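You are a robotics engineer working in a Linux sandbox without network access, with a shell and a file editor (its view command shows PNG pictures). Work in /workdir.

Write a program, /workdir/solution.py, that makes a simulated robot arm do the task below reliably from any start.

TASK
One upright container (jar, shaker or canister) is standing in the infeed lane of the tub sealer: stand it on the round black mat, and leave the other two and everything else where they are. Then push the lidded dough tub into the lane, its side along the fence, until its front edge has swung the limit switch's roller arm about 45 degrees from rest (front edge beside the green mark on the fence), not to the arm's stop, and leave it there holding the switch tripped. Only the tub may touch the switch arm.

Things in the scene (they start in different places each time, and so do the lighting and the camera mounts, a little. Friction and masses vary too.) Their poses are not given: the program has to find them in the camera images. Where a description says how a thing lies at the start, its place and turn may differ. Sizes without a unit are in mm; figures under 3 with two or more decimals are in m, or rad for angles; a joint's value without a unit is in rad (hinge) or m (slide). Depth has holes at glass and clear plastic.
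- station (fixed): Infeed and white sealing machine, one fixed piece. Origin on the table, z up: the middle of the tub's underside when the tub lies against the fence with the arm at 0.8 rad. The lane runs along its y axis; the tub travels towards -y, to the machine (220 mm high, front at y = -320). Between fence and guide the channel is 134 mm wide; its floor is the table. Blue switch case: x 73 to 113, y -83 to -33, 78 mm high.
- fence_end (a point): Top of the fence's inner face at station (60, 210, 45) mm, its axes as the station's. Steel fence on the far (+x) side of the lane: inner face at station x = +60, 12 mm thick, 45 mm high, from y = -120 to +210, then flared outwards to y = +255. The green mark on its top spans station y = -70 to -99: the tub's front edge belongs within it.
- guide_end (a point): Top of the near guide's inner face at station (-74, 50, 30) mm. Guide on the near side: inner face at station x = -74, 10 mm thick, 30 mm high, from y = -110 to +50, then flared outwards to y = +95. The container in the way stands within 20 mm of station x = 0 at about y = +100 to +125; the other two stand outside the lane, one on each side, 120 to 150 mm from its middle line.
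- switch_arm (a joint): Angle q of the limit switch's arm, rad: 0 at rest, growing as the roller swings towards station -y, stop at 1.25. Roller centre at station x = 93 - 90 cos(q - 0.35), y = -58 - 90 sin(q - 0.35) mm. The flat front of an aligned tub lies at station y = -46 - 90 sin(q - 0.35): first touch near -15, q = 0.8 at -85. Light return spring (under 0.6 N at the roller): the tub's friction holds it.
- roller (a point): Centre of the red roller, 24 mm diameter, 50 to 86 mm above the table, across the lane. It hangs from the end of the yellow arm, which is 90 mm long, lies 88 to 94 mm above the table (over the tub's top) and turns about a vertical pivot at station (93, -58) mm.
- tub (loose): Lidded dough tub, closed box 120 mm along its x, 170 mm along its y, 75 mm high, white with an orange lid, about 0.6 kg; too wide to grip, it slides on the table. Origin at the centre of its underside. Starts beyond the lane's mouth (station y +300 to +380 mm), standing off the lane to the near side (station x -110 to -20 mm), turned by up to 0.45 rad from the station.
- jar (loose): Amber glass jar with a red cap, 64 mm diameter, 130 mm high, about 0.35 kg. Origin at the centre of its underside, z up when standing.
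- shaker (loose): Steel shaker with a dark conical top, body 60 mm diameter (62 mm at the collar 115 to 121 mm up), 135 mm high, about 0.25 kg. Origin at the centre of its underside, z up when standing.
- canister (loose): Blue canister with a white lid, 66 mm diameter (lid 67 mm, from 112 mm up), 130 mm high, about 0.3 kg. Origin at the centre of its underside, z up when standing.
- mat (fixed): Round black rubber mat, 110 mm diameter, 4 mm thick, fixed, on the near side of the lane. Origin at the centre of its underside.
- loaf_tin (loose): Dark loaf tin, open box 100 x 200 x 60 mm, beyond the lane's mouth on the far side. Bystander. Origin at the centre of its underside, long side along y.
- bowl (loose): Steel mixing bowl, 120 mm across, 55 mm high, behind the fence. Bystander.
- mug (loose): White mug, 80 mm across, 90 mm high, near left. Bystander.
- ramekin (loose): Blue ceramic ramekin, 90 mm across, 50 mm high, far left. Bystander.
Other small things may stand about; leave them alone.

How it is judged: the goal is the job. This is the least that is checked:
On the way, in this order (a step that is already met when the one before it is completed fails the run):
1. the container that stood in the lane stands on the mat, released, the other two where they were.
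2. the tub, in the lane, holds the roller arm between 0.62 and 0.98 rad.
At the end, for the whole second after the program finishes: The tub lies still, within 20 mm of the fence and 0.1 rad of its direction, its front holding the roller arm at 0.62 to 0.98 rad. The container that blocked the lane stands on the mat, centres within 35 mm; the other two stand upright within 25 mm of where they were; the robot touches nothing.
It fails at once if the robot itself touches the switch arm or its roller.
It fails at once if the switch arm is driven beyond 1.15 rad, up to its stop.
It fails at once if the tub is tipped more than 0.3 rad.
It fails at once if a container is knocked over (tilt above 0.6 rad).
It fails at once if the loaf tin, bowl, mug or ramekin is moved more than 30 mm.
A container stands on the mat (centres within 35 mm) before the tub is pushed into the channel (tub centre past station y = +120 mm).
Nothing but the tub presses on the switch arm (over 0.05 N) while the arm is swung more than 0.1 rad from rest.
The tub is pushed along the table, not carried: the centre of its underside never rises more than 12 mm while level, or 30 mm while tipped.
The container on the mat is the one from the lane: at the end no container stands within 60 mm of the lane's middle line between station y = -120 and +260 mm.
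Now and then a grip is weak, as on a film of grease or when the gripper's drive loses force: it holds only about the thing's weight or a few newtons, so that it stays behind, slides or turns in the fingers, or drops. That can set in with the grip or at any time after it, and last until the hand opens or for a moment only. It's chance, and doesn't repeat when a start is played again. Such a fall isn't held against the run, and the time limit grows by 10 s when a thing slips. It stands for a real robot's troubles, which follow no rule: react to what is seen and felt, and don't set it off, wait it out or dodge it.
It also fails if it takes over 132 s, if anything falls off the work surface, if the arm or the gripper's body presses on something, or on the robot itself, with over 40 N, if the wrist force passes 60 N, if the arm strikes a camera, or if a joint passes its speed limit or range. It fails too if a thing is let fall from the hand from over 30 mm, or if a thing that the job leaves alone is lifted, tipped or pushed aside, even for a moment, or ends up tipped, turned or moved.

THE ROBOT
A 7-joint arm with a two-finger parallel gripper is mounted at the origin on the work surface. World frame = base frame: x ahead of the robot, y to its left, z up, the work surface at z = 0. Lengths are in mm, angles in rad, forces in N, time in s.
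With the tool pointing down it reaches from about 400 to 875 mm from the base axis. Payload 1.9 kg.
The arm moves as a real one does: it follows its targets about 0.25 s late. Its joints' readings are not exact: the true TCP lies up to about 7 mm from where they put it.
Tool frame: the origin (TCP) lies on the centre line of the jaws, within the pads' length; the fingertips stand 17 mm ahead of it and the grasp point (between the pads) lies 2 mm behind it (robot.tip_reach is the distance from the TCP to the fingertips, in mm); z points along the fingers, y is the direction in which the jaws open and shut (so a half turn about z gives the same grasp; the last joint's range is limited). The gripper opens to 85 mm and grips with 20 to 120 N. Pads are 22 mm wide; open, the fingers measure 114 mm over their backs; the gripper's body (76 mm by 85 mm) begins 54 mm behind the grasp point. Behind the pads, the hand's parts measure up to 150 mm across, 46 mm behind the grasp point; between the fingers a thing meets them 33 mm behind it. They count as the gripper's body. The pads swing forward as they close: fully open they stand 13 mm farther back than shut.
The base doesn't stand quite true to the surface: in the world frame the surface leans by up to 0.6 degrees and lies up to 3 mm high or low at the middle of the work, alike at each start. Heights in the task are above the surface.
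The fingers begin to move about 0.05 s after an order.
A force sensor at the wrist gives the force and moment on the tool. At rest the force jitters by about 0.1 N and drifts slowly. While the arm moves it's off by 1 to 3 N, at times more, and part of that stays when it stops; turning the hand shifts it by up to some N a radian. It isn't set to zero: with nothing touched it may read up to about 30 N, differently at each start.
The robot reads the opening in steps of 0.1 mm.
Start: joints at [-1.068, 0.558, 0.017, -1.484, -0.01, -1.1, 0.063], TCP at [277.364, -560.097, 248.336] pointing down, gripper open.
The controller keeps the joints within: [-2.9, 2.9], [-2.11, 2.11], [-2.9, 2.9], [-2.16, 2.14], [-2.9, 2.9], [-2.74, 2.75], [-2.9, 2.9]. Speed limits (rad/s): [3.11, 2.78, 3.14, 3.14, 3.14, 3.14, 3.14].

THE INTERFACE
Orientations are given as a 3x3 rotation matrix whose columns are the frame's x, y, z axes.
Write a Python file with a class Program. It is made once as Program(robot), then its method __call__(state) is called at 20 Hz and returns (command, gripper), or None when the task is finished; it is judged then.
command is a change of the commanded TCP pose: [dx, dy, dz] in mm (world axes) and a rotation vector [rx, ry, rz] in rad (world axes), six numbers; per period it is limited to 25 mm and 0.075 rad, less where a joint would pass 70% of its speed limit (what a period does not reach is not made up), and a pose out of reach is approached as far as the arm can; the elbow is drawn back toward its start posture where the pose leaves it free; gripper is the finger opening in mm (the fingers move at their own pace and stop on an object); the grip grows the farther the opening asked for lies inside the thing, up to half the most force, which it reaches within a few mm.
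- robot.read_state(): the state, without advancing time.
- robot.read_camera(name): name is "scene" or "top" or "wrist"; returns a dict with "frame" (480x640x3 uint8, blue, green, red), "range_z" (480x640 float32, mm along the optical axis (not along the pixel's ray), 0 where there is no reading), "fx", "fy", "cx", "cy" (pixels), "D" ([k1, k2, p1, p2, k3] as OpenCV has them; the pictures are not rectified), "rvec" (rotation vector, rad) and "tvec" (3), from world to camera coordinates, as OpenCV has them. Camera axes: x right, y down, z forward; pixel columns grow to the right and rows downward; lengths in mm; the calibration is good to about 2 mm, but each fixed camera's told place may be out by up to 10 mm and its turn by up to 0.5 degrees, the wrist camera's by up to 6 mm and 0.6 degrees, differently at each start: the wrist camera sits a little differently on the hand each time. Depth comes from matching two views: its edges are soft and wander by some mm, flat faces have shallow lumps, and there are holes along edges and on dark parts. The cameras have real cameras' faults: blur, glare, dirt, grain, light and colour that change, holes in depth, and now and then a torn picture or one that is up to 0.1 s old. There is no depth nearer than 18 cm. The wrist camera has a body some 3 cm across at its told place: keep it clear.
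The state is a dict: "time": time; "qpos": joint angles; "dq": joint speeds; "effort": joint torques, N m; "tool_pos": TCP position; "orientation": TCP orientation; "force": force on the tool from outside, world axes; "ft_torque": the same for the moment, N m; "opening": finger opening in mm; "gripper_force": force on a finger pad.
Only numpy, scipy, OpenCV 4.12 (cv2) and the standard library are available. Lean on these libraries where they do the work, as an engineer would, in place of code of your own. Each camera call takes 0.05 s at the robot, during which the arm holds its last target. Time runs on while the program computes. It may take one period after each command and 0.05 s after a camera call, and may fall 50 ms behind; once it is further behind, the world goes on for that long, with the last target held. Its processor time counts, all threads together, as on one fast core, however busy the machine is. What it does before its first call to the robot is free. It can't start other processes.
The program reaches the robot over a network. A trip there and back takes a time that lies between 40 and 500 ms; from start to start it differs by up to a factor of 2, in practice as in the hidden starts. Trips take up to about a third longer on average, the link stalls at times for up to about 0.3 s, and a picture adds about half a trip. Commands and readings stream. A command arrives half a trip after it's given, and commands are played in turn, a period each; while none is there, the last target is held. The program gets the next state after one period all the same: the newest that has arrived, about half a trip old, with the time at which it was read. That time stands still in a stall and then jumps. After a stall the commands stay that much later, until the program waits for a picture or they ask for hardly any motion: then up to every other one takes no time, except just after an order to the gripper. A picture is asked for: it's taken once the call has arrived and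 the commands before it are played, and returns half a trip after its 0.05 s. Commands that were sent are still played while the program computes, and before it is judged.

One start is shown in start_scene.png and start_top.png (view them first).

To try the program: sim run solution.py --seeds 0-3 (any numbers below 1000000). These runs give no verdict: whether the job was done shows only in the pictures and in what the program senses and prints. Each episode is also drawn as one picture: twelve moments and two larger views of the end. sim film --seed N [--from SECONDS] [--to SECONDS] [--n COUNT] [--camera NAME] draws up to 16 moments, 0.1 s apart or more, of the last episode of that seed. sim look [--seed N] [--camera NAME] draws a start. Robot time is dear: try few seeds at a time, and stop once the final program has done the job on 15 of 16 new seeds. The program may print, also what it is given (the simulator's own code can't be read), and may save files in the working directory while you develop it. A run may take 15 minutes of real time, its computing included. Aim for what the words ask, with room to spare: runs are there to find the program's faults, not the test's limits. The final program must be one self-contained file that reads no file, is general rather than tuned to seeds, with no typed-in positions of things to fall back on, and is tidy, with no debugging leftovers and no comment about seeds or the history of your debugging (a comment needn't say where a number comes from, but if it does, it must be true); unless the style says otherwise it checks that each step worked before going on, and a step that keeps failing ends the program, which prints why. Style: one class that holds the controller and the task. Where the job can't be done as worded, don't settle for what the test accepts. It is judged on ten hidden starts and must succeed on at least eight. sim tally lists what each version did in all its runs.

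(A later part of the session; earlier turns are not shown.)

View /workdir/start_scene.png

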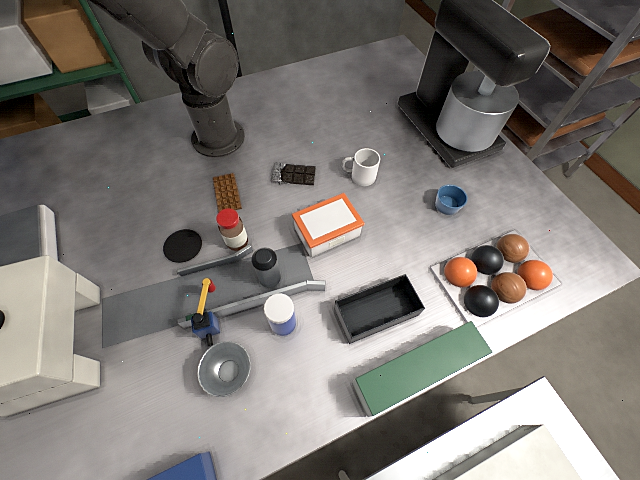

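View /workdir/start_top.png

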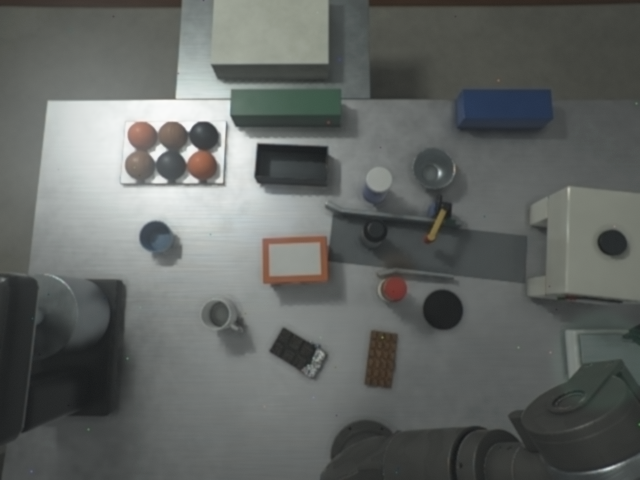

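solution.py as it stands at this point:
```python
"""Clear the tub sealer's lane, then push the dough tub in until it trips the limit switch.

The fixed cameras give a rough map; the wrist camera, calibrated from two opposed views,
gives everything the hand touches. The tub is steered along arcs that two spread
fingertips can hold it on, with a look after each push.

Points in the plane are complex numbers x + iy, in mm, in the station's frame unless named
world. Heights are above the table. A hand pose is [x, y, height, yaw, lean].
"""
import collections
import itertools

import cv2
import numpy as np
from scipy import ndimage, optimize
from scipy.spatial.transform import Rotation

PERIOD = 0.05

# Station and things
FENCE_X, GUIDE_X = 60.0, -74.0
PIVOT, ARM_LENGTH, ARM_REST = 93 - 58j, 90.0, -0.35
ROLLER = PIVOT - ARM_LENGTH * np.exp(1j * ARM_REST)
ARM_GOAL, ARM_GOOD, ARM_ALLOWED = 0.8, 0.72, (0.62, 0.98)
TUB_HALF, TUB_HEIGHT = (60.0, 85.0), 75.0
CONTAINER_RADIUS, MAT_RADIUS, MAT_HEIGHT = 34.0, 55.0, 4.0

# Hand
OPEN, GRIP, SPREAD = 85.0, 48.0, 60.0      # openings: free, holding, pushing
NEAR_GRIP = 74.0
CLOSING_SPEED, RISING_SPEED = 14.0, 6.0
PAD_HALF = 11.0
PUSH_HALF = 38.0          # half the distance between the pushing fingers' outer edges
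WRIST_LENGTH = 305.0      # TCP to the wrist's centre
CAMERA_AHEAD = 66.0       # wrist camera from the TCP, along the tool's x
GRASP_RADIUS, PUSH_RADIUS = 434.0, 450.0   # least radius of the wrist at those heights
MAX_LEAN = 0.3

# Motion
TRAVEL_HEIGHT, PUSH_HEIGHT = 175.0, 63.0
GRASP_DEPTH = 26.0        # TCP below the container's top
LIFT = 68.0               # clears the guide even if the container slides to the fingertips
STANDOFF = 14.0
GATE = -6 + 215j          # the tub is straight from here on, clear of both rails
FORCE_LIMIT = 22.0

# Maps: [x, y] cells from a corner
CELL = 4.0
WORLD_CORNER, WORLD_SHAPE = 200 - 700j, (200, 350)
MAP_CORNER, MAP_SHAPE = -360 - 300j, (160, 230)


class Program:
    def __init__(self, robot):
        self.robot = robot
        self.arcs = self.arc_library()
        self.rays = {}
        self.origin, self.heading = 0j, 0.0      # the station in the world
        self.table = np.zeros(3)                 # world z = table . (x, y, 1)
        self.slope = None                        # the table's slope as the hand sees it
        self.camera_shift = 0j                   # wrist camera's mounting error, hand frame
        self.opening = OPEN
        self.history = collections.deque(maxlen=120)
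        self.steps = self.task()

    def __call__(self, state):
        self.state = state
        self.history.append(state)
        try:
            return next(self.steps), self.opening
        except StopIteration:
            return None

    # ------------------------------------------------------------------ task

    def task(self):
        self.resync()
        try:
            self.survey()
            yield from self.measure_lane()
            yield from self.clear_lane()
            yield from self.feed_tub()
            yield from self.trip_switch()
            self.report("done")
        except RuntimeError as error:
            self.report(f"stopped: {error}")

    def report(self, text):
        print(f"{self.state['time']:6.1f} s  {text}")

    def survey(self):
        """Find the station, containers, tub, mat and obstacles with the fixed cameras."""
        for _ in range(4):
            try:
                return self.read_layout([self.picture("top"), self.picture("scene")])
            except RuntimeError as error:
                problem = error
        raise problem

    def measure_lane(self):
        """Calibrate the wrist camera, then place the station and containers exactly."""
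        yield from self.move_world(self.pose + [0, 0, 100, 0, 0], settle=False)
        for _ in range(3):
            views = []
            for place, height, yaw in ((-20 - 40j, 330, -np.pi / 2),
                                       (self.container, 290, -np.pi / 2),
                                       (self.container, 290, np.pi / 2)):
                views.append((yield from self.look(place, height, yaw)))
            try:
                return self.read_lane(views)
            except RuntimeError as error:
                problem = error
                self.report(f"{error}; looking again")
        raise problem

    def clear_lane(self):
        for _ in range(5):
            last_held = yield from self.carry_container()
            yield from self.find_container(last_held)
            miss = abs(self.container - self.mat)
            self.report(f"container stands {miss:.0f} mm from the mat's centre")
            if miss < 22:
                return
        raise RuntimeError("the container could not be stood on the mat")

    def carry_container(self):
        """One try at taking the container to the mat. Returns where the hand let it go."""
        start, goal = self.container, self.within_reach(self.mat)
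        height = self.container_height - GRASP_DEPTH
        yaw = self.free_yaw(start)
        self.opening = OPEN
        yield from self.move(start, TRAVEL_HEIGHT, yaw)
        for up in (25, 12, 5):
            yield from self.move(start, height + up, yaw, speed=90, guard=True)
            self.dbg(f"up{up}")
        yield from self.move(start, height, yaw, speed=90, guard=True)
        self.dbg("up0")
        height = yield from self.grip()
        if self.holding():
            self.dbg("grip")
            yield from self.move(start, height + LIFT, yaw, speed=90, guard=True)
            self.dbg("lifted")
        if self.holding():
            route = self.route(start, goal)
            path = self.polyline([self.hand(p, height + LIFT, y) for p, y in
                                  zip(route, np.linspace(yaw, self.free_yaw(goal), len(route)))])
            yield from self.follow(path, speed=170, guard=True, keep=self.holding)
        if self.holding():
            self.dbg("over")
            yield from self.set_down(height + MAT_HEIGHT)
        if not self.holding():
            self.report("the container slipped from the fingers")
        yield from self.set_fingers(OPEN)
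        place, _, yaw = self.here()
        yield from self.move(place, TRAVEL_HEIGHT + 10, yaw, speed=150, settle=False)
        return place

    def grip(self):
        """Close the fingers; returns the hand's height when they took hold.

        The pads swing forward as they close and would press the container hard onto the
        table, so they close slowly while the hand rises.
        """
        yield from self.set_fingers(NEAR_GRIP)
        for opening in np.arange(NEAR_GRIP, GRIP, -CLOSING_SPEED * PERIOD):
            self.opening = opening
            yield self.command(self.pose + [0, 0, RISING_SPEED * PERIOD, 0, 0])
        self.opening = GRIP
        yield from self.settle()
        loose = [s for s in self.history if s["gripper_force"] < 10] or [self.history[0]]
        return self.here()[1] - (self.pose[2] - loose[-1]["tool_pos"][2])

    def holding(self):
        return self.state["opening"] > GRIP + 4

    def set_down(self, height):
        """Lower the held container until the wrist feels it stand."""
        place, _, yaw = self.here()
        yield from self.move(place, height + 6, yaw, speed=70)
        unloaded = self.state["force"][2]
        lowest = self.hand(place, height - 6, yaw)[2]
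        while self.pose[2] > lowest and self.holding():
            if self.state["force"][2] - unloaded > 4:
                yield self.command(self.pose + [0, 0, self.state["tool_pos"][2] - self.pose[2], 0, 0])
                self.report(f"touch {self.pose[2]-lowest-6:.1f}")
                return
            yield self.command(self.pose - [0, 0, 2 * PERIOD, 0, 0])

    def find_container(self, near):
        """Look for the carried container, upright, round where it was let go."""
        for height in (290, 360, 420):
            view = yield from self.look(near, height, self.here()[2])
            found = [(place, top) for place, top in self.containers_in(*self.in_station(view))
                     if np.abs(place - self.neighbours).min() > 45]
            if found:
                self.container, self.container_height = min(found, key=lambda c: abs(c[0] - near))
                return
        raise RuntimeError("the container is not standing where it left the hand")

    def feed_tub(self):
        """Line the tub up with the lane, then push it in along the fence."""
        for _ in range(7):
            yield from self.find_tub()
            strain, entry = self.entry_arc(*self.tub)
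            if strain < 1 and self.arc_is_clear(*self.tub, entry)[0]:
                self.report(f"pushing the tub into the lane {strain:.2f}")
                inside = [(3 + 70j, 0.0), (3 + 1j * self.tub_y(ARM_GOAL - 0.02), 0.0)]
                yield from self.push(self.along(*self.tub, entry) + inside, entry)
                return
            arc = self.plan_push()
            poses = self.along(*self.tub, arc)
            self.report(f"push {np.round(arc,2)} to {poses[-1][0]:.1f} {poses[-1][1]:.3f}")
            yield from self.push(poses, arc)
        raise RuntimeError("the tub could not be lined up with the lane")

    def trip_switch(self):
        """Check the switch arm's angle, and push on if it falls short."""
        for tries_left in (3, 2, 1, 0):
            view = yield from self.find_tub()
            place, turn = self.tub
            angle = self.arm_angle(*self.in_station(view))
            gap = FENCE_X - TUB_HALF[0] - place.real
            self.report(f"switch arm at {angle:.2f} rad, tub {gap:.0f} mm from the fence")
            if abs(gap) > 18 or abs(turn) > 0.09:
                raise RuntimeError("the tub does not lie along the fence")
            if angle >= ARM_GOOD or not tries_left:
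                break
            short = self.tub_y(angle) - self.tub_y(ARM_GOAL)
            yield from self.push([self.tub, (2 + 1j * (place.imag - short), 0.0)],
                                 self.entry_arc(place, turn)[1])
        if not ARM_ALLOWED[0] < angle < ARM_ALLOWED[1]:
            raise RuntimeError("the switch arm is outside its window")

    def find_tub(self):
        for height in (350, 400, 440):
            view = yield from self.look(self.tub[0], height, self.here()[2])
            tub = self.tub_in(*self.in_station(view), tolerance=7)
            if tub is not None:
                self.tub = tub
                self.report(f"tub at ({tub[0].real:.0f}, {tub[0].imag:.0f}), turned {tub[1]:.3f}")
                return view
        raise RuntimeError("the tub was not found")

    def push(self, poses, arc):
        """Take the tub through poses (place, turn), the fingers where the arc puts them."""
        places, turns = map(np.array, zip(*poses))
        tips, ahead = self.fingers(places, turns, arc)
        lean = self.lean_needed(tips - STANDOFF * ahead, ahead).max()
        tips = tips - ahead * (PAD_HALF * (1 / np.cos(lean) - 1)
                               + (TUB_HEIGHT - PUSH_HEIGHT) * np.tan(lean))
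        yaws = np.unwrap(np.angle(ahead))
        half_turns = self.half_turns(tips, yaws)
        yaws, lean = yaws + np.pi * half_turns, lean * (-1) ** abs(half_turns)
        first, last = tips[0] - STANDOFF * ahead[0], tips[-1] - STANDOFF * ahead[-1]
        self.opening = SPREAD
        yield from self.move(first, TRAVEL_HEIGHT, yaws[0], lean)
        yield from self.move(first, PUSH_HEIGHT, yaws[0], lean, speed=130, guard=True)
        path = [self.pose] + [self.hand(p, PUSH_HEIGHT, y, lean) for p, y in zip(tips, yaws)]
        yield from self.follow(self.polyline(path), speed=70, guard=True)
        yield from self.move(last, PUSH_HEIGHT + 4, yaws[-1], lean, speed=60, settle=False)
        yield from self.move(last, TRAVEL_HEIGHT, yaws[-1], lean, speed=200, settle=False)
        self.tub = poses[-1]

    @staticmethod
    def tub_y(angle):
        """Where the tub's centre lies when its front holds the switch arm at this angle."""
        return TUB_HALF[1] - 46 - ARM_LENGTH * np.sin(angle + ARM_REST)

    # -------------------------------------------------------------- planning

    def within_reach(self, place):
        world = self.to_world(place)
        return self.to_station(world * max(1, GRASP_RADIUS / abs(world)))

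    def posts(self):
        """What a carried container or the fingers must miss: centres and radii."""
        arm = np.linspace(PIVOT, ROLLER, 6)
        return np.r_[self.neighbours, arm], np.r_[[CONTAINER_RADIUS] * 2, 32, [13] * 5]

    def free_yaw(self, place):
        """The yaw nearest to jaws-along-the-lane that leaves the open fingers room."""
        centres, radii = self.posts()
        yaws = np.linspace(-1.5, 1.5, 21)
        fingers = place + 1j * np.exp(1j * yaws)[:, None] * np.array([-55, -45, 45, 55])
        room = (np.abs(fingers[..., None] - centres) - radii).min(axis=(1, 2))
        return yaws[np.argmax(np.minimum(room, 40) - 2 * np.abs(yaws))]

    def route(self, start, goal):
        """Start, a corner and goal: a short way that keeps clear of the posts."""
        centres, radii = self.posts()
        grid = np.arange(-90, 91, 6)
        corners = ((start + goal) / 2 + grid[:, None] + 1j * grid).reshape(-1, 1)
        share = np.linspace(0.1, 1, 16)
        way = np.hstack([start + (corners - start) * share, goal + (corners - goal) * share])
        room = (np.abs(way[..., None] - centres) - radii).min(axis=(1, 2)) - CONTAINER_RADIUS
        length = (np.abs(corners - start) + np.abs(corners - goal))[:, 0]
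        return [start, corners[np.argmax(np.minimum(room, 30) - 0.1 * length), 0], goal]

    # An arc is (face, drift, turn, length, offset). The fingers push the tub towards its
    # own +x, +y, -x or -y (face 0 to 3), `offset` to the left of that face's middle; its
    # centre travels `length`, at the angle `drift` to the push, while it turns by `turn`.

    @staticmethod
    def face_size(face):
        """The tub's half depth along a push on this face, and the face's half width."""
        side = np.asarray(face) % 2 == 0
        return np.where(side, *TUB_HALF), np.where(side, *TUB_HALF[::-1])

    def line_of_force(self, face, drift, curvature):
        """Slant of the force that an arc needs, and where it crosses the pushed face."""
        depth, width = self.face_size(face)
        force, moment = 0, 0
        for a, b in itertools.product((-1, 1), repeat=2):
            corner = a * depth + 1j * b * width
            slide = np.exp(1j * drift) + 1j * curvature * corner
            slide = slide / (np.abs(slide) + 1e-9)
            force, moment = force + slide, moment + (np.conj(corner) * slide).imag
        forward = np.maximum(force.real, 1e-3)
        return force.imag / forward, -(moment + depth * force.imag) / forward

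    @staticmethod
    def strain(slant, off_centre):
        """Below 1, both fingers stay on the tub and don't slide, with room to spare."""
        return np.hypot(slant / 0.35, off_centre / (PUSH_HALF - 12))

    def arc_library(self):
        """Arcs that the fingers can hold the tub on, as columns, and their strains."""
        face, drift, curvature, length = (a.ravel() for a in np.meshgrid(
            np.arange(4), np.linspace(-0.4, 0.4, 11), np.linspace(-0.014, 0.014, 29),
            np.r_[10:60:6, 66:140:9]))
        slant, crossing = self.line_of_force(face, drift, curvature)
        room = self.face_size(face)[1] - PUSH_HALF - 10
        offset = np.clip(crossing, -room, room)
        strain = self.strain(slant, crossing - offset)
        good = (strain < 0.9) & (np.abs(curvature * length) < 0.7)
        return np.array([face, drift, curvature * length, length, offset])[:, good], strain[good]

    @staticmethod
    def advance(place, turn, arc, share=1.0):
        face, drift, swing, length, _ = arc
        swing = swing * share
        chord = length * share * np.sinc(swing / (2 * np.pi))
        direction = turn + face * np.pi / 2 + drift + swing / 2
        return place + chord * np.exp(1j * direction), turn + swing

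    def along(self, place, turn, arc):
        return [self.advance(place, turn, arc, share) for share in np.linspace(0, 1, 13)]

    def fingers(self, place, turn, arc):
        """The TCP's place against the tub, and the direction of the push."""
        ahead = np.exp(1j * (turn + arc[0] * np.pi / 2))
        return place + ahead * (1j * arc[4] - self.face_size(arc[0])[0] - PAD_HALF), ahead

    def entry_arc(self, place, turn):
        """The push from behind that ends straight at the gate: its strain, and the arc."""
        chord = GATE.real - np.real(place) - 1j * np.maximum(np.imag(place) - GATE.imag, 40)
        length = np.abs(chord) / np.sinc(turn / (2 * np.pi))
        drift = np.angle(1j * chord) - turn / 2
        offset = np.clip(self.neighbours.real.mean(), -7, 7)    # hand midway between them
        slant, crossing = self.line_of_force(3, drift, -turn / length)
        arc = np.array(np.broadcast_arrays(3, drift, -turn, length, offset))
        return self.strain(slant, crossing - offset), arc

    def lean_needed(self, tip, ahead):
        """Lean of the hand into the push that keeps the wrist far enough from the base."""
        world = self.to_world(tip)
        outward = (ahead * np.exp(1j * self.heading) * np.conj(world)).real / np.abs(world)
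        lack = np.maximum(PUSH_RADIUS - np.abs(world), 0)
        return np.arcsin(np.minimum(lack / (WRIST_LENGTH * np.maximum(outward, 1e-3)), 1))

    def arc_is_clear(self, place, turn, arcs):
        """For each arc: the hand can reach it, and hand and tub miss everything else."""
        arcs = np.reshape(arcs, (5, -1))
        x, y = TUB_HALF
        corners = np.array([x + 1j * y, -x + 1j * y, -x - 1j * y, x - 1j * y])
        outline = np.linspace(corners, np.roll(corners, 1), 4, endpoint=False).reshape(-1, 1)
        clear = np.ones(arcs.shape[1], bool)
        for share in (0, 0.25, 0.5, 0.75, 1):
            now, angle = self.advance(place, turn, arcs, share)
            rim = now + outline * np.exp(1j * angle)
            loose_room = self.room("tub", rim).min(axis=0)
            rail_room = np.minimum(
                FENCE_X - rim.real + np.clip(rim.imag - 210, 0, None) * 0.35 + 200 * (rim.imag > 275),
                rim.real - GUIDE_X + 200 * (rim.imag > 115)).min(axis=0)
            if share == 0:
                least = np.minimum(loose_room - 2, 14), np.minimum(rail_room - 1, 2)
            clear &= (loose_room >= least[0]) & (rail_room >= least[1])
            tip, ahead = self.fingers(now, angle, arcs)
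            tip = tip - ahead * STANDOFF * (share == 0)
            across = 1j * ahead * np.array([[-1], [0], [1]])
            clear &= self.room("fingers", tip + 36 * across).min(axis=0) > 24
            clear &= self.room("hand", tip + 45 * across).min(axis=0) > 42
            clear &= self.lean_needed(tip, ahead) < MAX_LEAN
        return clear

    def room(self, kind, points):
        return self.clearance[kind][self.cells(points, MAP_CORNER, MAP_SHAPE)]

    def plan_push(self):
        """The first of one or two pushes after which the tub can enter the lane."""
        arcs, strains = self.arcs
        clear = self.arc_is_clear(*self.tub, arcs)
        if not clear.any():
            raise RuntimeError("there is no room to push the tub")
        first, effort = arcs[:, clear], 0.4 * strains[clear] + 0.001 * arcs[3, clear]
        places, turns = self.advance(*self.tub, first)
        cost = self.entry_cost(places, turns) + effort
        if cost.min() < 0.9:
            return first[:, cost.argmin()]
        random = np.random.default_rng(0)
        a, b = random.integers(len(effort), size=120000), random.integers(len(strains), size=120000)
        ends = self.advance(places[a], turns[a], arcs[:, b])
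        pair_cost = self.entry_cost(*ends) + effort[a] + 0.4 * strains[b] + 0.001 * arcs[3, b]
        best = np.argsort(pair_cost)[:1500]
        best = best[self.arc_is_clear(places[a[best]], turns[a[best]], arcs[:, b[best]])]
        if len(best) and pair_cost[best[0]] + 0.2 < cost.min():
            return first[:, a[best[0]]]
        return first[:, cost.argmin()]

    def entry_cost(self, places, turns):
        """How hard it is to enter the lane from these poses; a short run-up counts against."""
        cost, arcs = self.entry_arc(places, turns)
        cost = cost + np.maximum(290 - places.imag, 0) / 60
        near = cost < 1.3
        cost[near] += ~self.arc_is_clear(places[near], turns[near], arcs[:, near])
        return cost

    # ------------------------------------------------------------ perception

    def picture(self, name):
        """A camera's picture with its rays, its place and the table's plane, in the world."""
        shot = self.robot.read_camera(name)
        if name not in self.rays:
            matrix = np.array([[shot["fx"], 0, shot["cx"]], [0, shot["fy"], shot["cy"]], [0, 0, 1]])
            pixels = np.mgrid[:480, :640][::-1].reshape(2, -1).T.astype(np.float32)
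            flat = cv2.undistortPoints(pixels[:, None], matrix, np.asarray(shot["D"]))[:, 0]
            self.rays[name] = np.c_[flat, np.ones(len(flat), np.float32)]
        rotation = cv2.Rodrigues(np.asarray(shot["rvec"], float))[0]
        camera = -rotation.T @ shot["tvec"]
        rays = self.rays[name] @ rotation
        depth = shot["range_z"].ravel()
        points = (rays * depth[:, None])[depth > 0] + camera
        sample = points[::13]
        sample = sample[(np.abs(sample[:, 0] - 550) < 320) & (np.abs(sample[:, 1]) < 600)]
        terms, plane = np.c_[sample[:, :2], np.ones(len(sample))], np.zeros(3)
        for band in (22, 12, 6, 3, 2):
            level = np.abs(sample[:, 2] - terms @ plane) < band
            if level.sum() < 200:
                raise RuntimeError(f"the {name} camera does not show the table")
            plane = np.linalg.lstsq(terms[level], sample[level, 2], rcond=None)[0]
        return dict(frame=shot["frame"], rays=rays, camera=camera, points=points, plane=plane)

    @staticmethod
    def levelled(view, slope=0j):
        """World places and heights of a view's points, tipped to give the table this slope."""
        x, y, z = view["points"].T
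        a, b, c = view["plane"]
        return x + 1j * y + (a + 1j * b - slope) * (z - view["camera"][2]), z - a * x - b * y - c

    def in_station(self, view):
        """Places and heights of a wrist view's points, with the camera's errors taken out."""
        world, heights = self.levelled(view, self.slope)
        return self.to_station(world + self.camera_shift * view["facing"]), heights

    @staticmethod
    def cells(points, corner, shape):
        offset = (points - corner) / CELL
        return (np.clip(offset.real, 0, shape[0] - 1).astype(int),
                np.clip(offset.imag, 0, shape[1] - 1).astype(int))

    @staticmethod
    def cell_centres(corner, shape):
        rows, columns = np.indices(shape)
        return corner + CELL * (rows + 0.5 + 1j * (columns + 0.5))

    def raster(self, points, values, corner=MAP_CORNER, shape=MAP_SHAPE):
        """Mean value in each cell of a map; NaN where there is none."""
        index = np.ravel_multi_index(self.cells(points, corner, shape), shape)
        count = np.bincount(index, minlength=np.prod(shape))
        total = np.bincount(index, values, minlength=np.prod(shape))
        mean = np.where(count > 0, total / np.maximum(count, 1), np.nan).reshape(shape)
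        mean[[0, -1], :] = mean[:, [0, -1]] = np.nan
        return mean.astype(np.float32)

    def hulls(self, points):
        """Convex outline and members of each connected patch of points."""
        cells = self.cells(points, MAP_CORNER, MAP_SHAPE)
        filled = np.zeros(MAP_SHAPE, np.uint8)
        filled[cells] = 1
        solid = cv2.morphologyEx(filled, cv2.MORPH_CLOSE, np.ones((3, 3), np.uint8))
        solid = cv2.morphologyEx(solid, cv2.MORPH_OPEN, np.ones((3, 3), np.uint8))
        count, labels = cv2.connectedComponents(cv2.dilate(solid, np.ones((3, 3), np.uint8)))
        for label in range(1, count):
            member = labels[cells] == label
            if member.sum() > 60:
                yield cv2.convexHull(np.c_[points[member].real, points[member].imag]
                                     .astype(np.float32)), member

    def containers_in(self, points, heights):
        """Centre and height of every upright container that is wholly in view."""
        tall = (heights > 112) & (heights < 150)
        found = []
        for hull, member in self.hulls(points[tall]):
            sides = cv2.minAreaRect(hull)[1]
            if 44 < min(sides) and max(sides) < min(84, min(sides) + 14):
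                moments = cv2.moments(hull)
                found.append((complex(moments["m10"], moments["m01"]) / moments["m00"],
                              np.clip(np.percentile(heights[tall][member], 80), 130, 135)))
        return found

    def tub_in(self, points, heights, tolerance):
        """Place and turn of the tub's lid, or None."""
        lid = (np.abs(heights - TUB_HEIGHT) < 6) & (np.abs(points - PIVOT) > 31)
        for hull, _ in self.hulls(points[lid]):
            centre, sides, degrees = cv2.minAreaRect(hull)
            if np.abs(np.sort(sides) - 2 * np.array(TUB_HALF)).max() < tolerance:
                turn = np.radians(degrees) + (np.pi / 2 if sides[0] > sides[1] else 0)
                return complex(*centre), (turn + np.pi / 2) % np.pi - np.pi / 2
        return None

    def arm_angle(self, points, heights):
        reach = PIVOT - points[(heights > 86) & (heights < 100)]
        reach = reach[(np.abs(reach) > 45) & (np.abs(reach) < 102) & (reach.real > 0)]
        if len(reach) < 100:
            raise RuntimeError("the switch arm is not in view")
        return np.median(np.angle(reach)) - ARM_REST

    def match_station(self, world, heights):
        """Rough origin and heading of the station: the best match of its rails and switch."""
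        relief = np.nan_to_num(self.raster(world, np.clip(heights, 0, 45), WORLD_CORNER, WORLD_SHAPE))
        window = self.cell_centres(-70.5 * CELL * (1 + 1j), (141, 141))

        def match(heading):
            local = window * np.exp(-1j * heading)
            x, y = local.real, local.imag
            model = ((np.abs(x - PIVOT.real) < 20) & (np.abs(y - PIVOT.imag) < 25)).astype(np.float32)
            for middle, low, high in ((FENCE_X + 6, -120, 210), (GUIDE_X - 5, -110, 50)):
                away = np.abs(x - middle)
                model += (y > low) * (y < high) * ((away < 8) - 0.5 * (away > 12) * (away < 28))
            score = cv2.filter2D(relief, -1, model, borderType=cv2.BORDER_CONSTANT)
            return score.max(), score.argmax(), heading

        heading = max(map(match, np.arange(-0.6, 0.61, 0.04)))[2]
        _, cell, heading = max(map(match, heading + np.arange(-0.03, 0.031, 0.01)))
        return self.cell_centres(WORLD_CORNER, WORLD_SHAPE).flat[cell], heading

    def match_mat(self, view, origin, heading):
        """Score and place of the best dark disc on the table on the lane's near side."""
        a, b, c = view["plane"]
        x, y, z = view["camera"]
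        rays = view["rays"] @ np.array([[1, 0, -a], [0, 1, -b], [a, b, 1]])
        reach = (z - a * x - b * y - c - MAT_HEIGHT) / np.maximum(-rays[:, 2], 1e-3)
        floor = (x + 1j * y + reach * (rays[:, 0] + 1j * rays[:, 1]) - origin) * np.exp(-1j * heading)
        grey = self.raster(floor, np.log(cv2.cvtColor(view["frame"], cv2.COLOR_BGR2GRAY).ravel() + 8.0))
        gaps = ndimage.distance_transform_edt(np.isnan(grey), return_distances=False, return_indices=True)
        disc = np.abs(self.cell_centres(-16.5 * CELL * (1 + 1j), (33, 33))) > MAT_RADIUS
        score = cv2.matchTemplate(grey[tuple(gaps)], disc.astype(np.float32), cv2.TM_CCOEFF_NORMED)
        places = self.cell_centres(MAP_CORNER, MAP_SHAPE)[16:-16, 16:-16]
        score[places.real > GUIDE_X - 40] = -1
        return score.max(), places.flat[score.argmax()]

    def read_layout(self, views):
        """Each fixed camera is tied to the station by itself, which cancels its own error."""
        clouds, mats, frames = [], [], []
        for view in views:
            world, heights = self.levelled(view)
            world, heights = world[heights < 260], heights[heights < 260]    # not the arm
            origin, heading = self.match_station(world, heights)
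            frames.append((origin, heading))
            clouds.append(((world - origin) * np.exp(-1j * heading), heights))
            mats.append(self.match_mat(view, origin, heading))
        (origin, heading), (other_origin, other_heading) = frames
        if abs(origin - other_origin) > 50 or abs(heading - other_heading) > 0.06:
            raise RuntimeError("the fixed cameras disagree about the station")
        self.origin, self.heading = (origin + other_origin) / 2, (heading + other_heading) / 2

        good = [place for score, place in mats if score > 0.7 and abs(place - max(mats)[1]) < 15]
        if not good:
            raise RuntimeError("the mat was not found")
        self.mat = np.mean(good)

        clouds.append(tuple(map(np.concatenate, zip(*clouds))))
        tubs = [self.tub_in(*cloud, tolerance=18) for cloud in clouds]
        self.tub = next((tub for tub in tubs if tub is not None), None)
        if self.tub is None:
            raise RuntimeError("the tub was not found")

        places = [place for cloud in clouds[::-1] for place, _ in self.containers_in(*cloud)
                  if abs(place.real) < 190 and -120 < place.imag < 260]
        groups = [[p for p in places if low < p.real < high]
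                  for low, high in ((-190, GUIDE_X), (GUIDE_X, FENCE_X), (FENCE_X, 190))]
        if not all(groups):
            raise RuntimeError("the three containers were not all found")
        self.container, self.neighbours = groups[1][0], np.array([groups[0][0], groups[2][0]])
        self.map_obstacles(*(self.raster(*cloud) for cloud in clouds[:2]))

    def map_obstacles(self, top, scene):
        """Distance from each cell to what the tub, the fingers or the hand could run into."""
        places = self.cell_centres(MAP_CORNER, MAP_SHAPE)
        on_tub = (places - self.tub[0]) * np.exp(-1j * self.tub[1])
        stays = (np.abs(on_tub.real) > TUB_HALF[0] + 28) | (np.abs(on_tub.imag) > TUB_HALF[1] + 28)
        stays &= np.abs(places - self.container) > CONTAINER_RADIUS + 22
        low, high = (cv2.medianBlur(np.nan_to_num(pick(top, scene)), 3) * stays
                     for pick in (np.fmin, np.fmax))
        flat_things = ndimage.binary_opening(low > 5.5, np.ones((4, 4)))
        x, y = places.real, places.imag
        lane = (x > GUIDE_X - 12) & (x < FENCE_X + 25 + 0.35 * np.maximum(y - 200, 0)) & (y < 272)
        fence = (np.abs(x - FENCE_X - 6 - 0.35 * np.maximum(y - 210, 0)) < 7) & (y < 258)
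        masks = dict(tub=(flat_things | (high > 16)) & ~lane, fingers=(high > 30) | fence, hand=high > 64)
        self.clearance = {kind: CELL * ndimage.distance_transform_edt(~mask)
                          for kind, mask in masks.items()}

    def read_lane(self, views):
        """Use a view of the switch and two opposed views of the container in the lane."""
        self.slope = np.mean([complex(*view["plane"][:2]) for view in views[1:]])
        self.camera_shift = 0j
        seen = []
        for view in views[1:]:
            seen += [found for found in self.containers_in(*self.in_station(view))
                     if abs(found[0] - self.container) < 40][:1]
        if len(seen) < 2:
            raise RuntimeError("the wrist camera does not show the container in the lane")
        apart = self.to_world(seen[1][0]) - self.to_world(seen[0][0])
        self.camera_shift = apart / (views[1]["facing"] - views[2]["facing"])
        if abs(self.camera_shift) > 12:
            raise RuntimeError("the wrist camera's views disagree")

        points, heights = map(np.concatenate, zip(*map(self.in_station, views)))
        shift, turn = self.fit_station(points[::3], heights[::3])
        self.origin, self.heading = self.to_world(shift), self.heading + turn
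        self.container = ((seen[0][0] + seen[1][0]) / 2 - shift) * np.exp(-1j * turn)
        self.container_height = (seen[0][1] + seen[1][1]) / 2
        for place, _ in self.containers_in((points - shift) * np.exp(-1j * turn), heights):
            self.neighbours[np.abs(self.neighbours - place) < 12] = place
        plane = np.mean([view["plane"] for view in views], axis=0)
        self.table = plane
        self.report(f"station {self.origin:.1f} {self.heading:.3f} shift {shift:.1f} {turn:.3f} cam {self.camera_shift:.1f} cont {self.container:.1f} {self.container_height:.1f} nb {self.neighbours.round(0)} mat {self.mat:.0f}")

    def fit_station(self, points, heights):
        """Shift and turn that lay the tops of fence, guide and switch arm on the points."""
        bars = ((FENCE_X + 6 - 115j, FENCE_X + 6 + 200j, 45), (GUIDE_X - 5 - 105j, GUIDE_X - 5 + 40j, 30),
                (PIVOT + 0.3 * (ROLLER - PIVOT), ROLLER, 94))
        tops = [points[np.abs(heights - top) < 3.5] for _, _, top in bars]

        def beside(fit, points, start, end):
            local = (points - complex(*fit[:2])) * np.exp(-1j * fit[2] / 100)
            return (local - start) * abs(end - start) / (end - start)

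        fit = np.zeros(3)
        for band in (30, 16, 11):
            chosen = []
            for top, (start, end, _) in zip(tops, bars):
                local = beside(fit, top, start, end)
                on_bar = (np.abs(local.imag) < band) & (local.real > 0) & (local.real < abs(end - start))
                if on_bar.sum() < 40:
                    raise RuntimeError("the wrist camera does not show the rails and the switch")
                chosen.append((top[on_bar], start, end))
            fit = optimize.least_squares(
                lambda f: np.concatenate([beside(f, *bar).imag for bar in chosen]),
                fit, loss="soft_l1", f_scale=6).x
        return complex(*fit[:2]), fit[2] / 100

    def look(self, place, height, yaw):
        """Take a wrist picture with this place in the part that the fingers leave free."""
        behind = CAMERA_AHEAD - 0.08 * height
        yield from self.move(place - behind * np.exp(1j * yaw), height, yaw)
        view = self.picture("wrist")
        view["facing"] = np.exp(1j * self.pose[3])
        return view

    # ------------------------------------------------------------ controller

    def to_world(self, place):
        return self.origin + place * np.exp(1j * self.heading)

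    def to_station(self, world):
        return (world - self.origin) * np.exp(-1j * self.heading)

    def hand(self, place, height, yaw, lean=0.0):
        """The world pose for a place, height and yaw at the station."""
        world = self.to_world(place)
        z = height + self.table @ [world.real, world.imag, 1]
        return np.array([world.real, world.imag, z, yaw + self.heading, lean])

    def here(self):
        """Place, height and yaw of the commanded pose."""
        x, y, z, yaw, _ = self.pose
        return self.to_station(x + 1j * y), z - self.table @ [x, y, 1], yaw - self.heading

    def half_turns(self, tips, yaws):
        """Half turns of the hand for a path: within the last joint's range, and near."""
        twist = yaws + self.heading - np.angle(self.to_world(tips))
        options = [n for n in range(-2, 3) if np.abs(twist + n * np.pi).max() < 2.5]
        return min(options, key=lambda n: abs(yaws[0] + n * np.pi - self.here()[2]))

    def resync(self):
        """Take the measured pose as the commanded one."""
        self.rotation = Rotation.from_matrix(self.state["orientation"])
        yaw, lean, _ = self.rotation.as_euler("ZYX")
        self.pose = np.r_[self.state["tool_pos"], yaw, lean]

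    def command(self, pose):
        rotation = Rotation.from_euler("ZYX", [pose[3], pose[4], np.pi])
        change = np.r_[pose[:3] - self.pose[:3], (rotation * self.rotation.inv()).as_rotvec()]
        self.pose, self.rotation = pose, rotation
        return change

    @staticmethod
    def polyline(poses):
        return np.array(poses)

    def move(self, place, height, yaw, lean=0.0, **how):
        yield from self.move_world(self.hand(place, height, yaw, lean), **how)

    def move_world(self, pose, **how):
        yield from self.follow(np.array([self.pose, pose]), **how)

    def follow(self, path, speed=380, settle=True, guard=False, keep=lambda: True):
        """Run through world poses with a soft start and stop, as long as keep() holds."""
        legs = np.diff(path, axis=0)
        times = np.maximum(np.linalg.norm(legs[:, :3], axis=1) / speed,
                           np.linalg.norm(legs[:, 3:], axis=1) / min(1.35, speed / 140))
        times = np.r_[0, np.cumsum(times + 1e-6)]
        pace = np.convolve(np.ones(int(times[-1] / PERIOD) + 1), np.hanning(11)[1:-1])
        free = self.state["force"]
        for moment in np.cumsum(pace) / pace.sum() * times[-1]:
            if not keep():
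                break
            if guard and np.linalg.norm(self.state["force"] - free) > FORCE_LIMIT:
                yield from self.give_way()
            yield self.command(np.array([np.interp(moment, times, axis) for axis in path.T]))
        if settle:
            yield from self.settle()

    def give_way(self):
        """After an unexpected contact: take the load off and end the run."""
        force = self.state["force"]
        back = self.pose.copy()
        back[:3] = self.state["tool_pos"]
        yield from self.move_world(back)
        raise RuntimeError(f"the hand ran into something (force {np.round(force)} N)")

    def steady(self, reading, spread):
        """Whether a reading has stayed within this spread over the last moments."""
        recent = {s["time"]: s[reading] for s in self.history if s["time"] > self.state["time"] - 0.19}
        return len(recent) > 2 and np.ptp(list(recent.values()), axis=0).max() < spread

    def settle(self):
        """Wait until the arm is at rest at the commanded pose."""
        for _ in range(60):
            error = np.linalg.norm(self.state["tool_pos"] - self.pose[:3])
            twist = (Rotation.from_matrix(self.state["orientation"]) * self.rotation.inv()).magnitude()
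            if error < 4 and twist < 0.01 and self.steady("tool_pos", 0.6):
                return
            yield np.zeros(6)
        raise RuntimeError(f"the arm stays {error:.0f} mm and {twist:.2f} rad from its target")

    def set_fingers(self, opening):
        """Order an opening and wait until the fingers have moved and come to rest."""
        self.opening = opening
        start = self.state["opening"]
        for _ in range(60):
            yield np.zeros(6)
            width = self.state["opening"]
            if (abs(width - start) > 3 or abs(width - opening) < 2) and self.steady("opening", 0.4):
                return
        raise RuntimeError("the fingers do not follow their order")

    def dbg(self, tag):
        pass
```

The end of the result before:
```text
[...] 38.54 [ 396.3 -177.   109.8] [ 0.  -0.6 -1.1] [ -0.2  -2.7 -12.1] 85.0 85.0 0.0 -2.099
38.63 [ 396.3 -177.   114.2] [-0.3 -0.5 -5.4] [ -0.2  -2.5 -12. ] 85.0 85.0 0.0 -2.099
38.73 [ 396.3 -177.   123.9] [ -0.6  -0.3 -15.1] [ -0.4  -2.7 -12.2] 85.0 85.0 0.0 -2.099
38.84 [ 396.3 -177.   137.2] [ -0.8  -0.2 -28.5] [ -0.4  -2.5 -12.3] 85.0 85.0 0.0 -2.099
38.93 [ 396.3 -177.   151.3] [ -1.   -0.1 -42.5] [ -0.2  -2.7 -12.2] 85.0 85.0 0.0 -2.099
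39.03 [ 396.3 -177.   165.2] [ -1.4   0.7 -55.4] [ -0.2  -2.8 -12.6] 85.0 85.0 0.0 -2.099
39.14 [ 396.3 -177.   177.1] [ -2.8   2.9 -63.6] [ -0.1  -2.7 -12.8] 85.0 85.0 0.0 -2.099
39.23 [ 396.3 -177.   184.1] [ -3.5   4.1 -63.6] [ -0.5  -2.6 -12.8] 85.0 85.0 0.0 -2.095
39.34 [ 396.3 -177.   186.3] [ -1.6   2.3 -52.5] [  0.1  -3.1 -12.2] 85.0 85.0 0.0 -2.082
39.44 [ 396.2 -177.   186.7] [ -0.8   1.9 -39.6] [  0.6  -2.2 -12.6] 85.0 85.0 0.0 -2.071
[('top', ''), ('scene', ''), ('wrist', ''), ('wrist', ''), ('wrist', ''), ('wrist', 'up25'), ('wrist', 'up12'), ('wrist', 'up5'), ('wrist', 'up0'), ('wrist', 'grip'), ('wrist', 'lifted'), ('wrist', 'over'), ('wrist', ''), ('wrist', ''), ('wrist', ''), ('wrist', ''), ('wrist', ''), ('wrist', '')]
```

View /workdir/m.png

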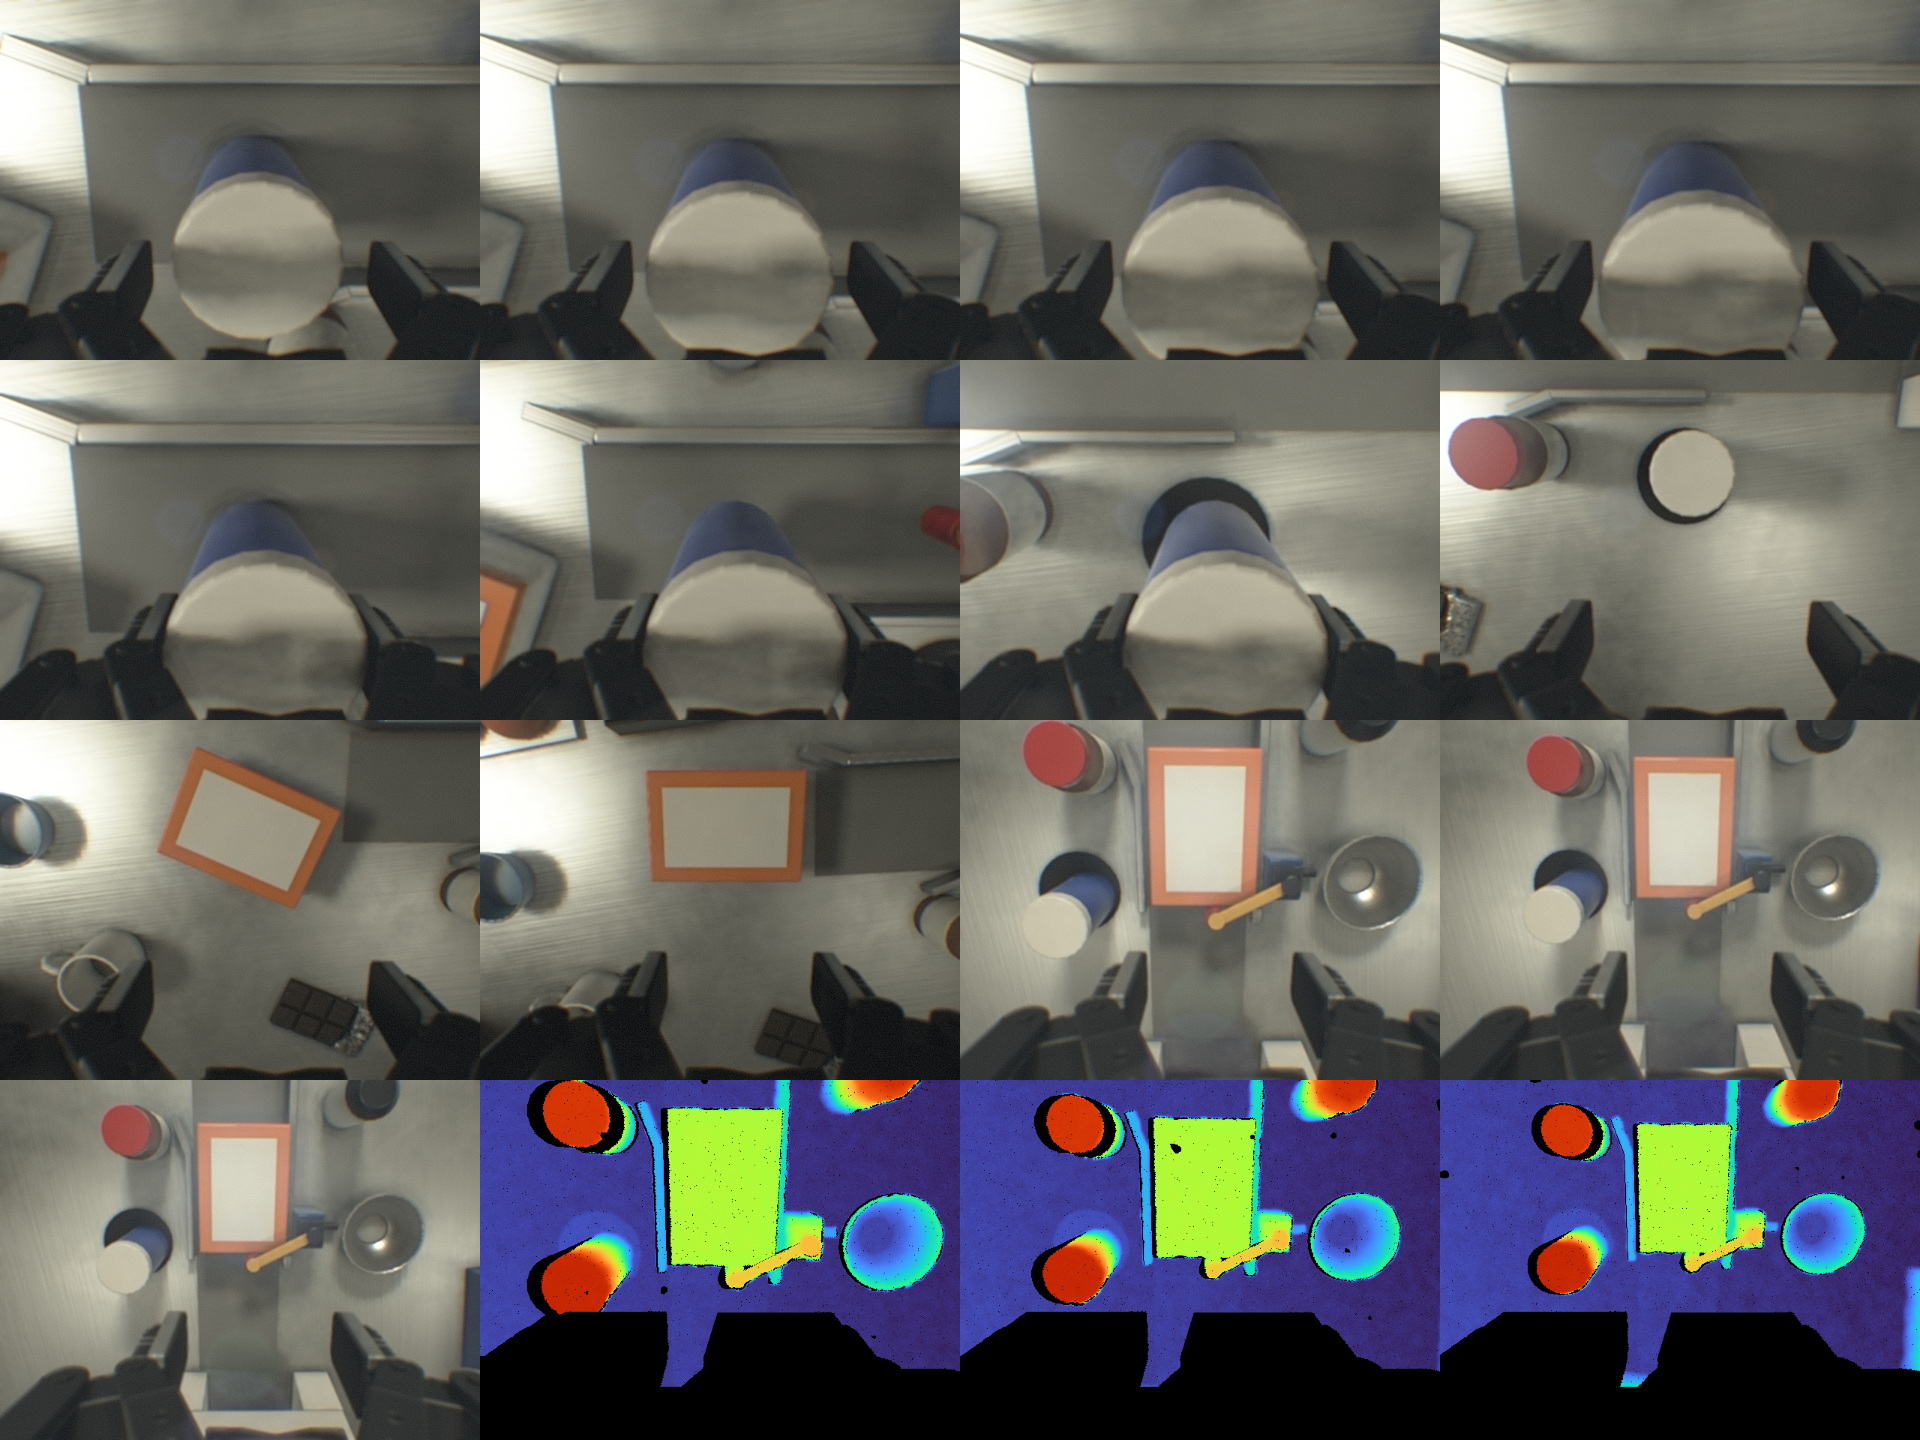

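```bash
cd /workdir; python3 - <<'E'
s=open('solution.py').read()
def sub(a,b,new):
    global s
    i=s.index(a);j=s.index(b,i);s=s[:i]+new+s[j:]
def rep(a,b):
    global s
    assert a in s,a
    s=s.replace(a,b)
sub("    def clear_lane(self):","    def find_container",'''    def clear_lane(self):
        for _ in range(5):
            let_go = yield from self.carry_container()
            yield from self.find_container(let_go)
            miss = abs(self.container - self.mat)
            self.report(f"container stands {miss:.0f} mm from the mat's centre")
            if miss < 26:
                return
        raise RuntimeError("the container could not be stood on the mat")

    def carry_container(self):
        """One try at taking the container to the mat. Returns where the hand let it go."""
        start, goal = self.container, self.within_reach(self.mat)
        yaw = self.free_yaw(start)
        self.opening = OPEN
        yield from self.move(start, TRAVEL_HEIGHT, yaw)
        for up in (25, 12, 5, 0):
            yield from self.move(start, self.container_height - GRASP_DEPTH + up, yaw, speed=90, guard=True)
            self.dbg(f"up{up}")
        yield from self.move(start, self.container_height - GRASP_DEPTH, yaw, speed=90, guard=True)
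        height = yield from self.grip()
        as_gripped = self.rim_edges()
        yield from self.move(start, height + LIFT, yaw, speed=110, guard=True)
        secure = self.holding() and self.unmoved(as_gripped)
        if secure:
            route = self.route(start, goal)
            yaws = np.linspace(yaw, self.free_yaw(goal), len(route))
            yield from self.follow([self.hand(p, height + LIFT, y) for p, y in zip(route, yaws)],
                                   speed=170, guard=True, keep=self.holding)
            secure = self.holding() and self.unmoved(as_gripped)
        if not secure:
            self.report("the container has slipped in the fingers")
        if self.holding():
            yield from self.set_down(height, secure)
        if self.holding():
            yield from self.set_fingers(OPEN)
        self.opening = OPEN
        place, _, yaw = self.here()
        yield from self.move(place, TRAVEL_HEIGHT + 10, yaw, speed=150, settle=False)
        return place

    def grip(self):
        """Close the fingers; returns the hand's height when they took the weight.

        The pads swing forward as they close and would press the container hard onto the
        table, so they close slowly while the hand rises.
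        """
        yield from self.set_fingers(NEAR_GRIP)
        empty = self.state["force"][2]
        for opening in np.arange(NEAR_GRIP, GRIP, -CLOSING_SPEED * PERIOD):
            self.opening = opening
            yield self.command(self.pose + [0, 0, RISING_SPEED * PERIOD, 0, 0])
        self.opening = GRIP
        yield from self.settle()
        loose = [s for s in self.history if s["gripper_force"] < 10 or s["force"][2] > empty - 1]
        return self.here()[1] - (self.pose[2] - loose[-1]["tool_pos"][2] if loose else 0)

    def holding(self):
        return self.state["opening"] > GRIP + 4

    def set_down(self, height, secure):
        """Lower the held container until the wrist feels it stand.

        The arm is stiff and its readings are late, so it creeps over all the heights at
        which the container may touch: many more if that has slid in the fingers.
        """
        place, _, yaw = self.here()
        height += MAT_HEIGHT * (abs(place - self.mat) < MAT_RADIUS + CONTAINER_RADIUS)
        lowest = self.hand(place, height - 8, yaw)[2]
        hanging = self.state["force"][2]

        def in_the_air(tolerance):
            return self.holding() and self.state["force"][2] < hanging + tolerance

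        airborne = yield from self.move(place, height + (4 if secure else MOST_SLIDE), yaw,
                                        speed=80, keep=lambda: in_the_air(8))
        hanging = self.state["force"][2]
        while airborne and self.pose[2] > lowest:
            yield self.command(self.pose - [0, 0, CREEP_SPEED * PERIOD, 0, 0])
            airborne = in_the_air(2.0)
        self.report(f"touch {self.state['tool_pos'][2]-lowest-8:.1f}")
        ease = max(self.state["tool_pos"][2] - self.pose[2], 0) + 1
        for _ in range(3):
            yield self.command(self.pose + [0, 0, ease / 3, 0, 0])

''')
rep("CLOSING_SPEED, RISING_SPEED = 14.0, 6.0\n","")
rep("NEAR_GRIP = 74.0\n","NEAR_GRIP = 74.0          # just wider than any container\n")
rep("STANDOFF = 14.0","MOST_SLIDE = 36.0         # a container that slides farther leaves the pads\nCLOSING_SPEED, RISING_SPEED, CREEP_SPEED = 16.0, 6.0, 1.8    # mm/s\nSTANDOFF = 14.0")
rep("434.0, 450.0","422.0, 446.0")
sub("    @staticmethod\n    def polyline","    def give_way",'''    def move(self, place, height, yaw, lean=0.0, **how):
        return (yield from self.follow([self.hand(place, height, yaw, lean)], **how))

    def follow(self, poses, speed=380, settle=True, guard=False, keep=lambda: True):
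        """Run through world poses with a soft start and stop; False if keep() ended it early."""
        path = np.array([self.pose, *poses])
        legs = np.diff(path, axis=0)
        times = np.maximum(np.linalg.norm(legs[:, :3], axis=1) / speed,
                           np.linalg.norm(legs[:, 3:], axis=1) / min(1.35, speed / 140))
        times = np.r_[0, np.cumsum(times + 1e-6)]
        pace = np.convolve(np.ones(int(times[-1] / PERIOD) + 1), np.hanning(11)[1:-1])
        free = self.state["force"]
        for moment in np.cumsum(pace) / pace.sum() * times[-1]:
            if not keep():
                return False
            if guard and np.linalg.norm(self.state["force"] - free) > FORCE_LIMIT:
                yield from self.give_way()
            yield self.command(np.array([np.interp(moment, times, axis) for axis in path.T]))
        return (yield from self.settle(keep)) if settle else True

''')
rep("yield from self.move_world(back)","yield from self.follow([back])")
rep("self.move_world(self.pose + [0, 0, 100, 0, 0], settle=False)","self.follow([self.pose + [0, 0, 100, 0, 0]], settle=False)")
rep("path = [self.pose] + [self.hand","path = [self.hand");rep("self.polyline(path)","path")
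rep("def settle(self):","def settle(self, keep=lambda: True):")
rep('''0.6):
                return
''','''0.6):
                return True
            if not keep():
                return False
''')
rep("((-20 - 40j, 330,","((-30 + 1j * min(self.mat.imag + 35, -40), 330,")
rep('''        lid = (np.abs(heights - TUB_HEIGHT) < 6) & (np.abs(points - PIVOT) > 31)
''','''        cells = self.cells(points, MAP_CORNER, MAP_SHAPE)
        open_sky = np.ones(MAP_SHAPE, bool)
        open_sky[self.cells(points[heights > TUB_HEIGHT + 12], MAP_CORNER, MAP_SHAPE)] = False
        apart = CELL * ndimage.distance_transform_edt(open_sky)[cells] > 14   # not the roller
        lid = (np.abs(heights - TUB_HEIGHT) < 6) & apart & (np.abs(points - PIVOT) > 34)
''')
sub("    def match_mat","        grey = ",'''    @staticmethod
    def flattened(view):
        """The view with every pixel's point put at the mat's height: black gives no depth."""
        normal = np.r_[-view["plane"][:2], 1]
        drop = view["camera"] @ normal - view["plane"][2] - MAT_HEIGHT
        reach = drop / np.maximum(-view["rays"] @ normal, 1e-3)
        return dict(view, points=view["camera"] + view["rays"] * reach[:, None])

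    def match_mat(self, frame, floor):
        """Score and place of the best dark disc on the lane's near side."""
''')
rep('cv2.cvtColor(view["frame"], cv2.COLOR_BGR2GRAY).ravel()','cv2.cvtColor(frame, cv2.COLOR_BGR2GRAY).ravel()')
rep("            mats.append(self.match_mat(view, origin, heading))\n",'''            floor = (self.levelled(self.flattened(view))[0] - origin) * np.exp(-1j * heading)
            mats.append(self.match_mat(view["frame"], floor))
''')
rep("abs(place - max(mats)[1]) < 15]","abs(place - best) < 20]")
rep("        good = [place for score","        best = max(mats, key=lambda mat: mat[0])[1]\n        good = [place for score")
rep('''        plane = np.mean([view["plane"] for view in views], axis=0)
        self.table = plane
''','''        score, mat = self.match_mat(views[0]["frame"], self.in_station(self.flattened(views[0]))[0])
        self.report(f"mat {score:.2f} {mat} {self.mat}")
        if score > 0.7 and abs(mat - self.mat) < 25:
            self.mat = mat
        self.table = np.mean([view["plane"] for view in views], axis=0)
''')
rep("    def look(self",'''    def rim_edges(self):
        """Crosswise edges in the part of the wrist picture that a held container fills."""
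        frame = self.robot.read_camera("wrist")["frame"][RIM_WINDOW]
        return cv2.Sobel(cv2.GaussianBlur(np.log(frame + np.float32(12)), (0, 0), 2), -1, 0, 1)

    def unmoved(self, as_gripped):
        """Whether the held container's rim is where it was. It moves a pixel per mm of slide."""
        reach = 20
        for _ in range(2):
            scores = cv2.matchTemplate(self.rim_edges(), as_gripped[reach:-reach], cv2.TM_CCOEFF_NORMED)
            self.report(f"rim {scores.max():.2f} {scores.argmax()-reach}")
            if scores.max() > 0.4:
                return abs(scores.argmax() - reach) <= 1
        return False

    def look(self''')
rep("GRASP_RADIUS, PUSH","RIM_WINDOW = np.s_[205:330, 300:400]       # in the wrist picture, between the fingers\nGRASP_RADIUS, PUSH")
open('solution.py','w').write(s)
E
cat solution.py dev_tail.py > dev.py; sim run dev.py --seeds 3-4
```

```text
seed 3: ran (78.46 s, 0.7 s of it while the program computed)
  peaks (forces smoothed over 0.04 s; joint_speed as a share of its limit): {'wrist_N': 14.59, 'joint_speed': 0.42}
  printed:
      13.2 s  mat 0.96 (-150-138j) (-150-136j)
      13.2 s  station 570.2-160.3j 0.022 shift -12.0-8.0j -0.008 cam -1.2+2.4j cont 8.3+102.5j 130.2 nb [-135. +67.j  136.+112.j] mat -150-138j
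      31.6 s  rim 0.88 0
      35.3 s  rim 0.57 1
      41.6 s  touch -0.5
      45.4 s  container stands 3 mm from the mat's centre
      48.8 s  tub at (-101, 335), turned -0.311
      48.8 s  push [  0.     0.     0.37  93.   -18.12] to -8.8+323.4j 0.061
      60.4 s  tub at (-10, 326), turned 0.062
      60.4 s  pushing the tub into the lane 0.10
      76.2 s  tub at (0, -1), turned -0.006
      76.2 s  switch arm at 0.79 rad, tub -0 mm from the fence
      76.2 s  done
    /workdir/data/r8_9054.pkl
seed 4: ran (76.21 s, 0.74 s of it while the program computed)
  peaks (forces smoothed over 0.04 s; joint_speed as a share of its limit): {'wrist_N': 17.46, 'joint_speed': 0.42}
  printed:
      13.0 s  mat 0.93 (-158-150j) (-160-152j)
      13.0 s  station 562.7-176.7j -0.127 shift -10.1-10.0j -0.002 cam -2.3+1.2j cont 12.8+113.1j 135.0 nb [-136. +72.j  149.+126.j] mat -158-150j
      30.1 s  rim 0.93 -1
      33.7 s  rim 0.87 -1
      40.2 s  touch -1.1
      43.9 s  container stands 3 mm from the mat's centre
      47.2 s  tub at (-54, 330), turned -0.293
      47.2 s  push [  0.     0.     0.31  52.   -35.77] to -3.1+322.5j 0.019
      58.4 s  tub at (-3, 326), turned 0.032
      58.4 s  pushing the tub into the lane 0.12
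      74.1 s  tub at (-0, -2), turned 0.008
      74.1 s  switch arm at 0.80 rad, tub 0 mm from the fence
      74.1 s  done
    /workdir/data/r7_9057.pkl
seed 3 drawn, picture: /workdir/pics/film_9_3.png
seed 4 drawn, picture: /workdir/pics/film_9_4.png
2 run
```

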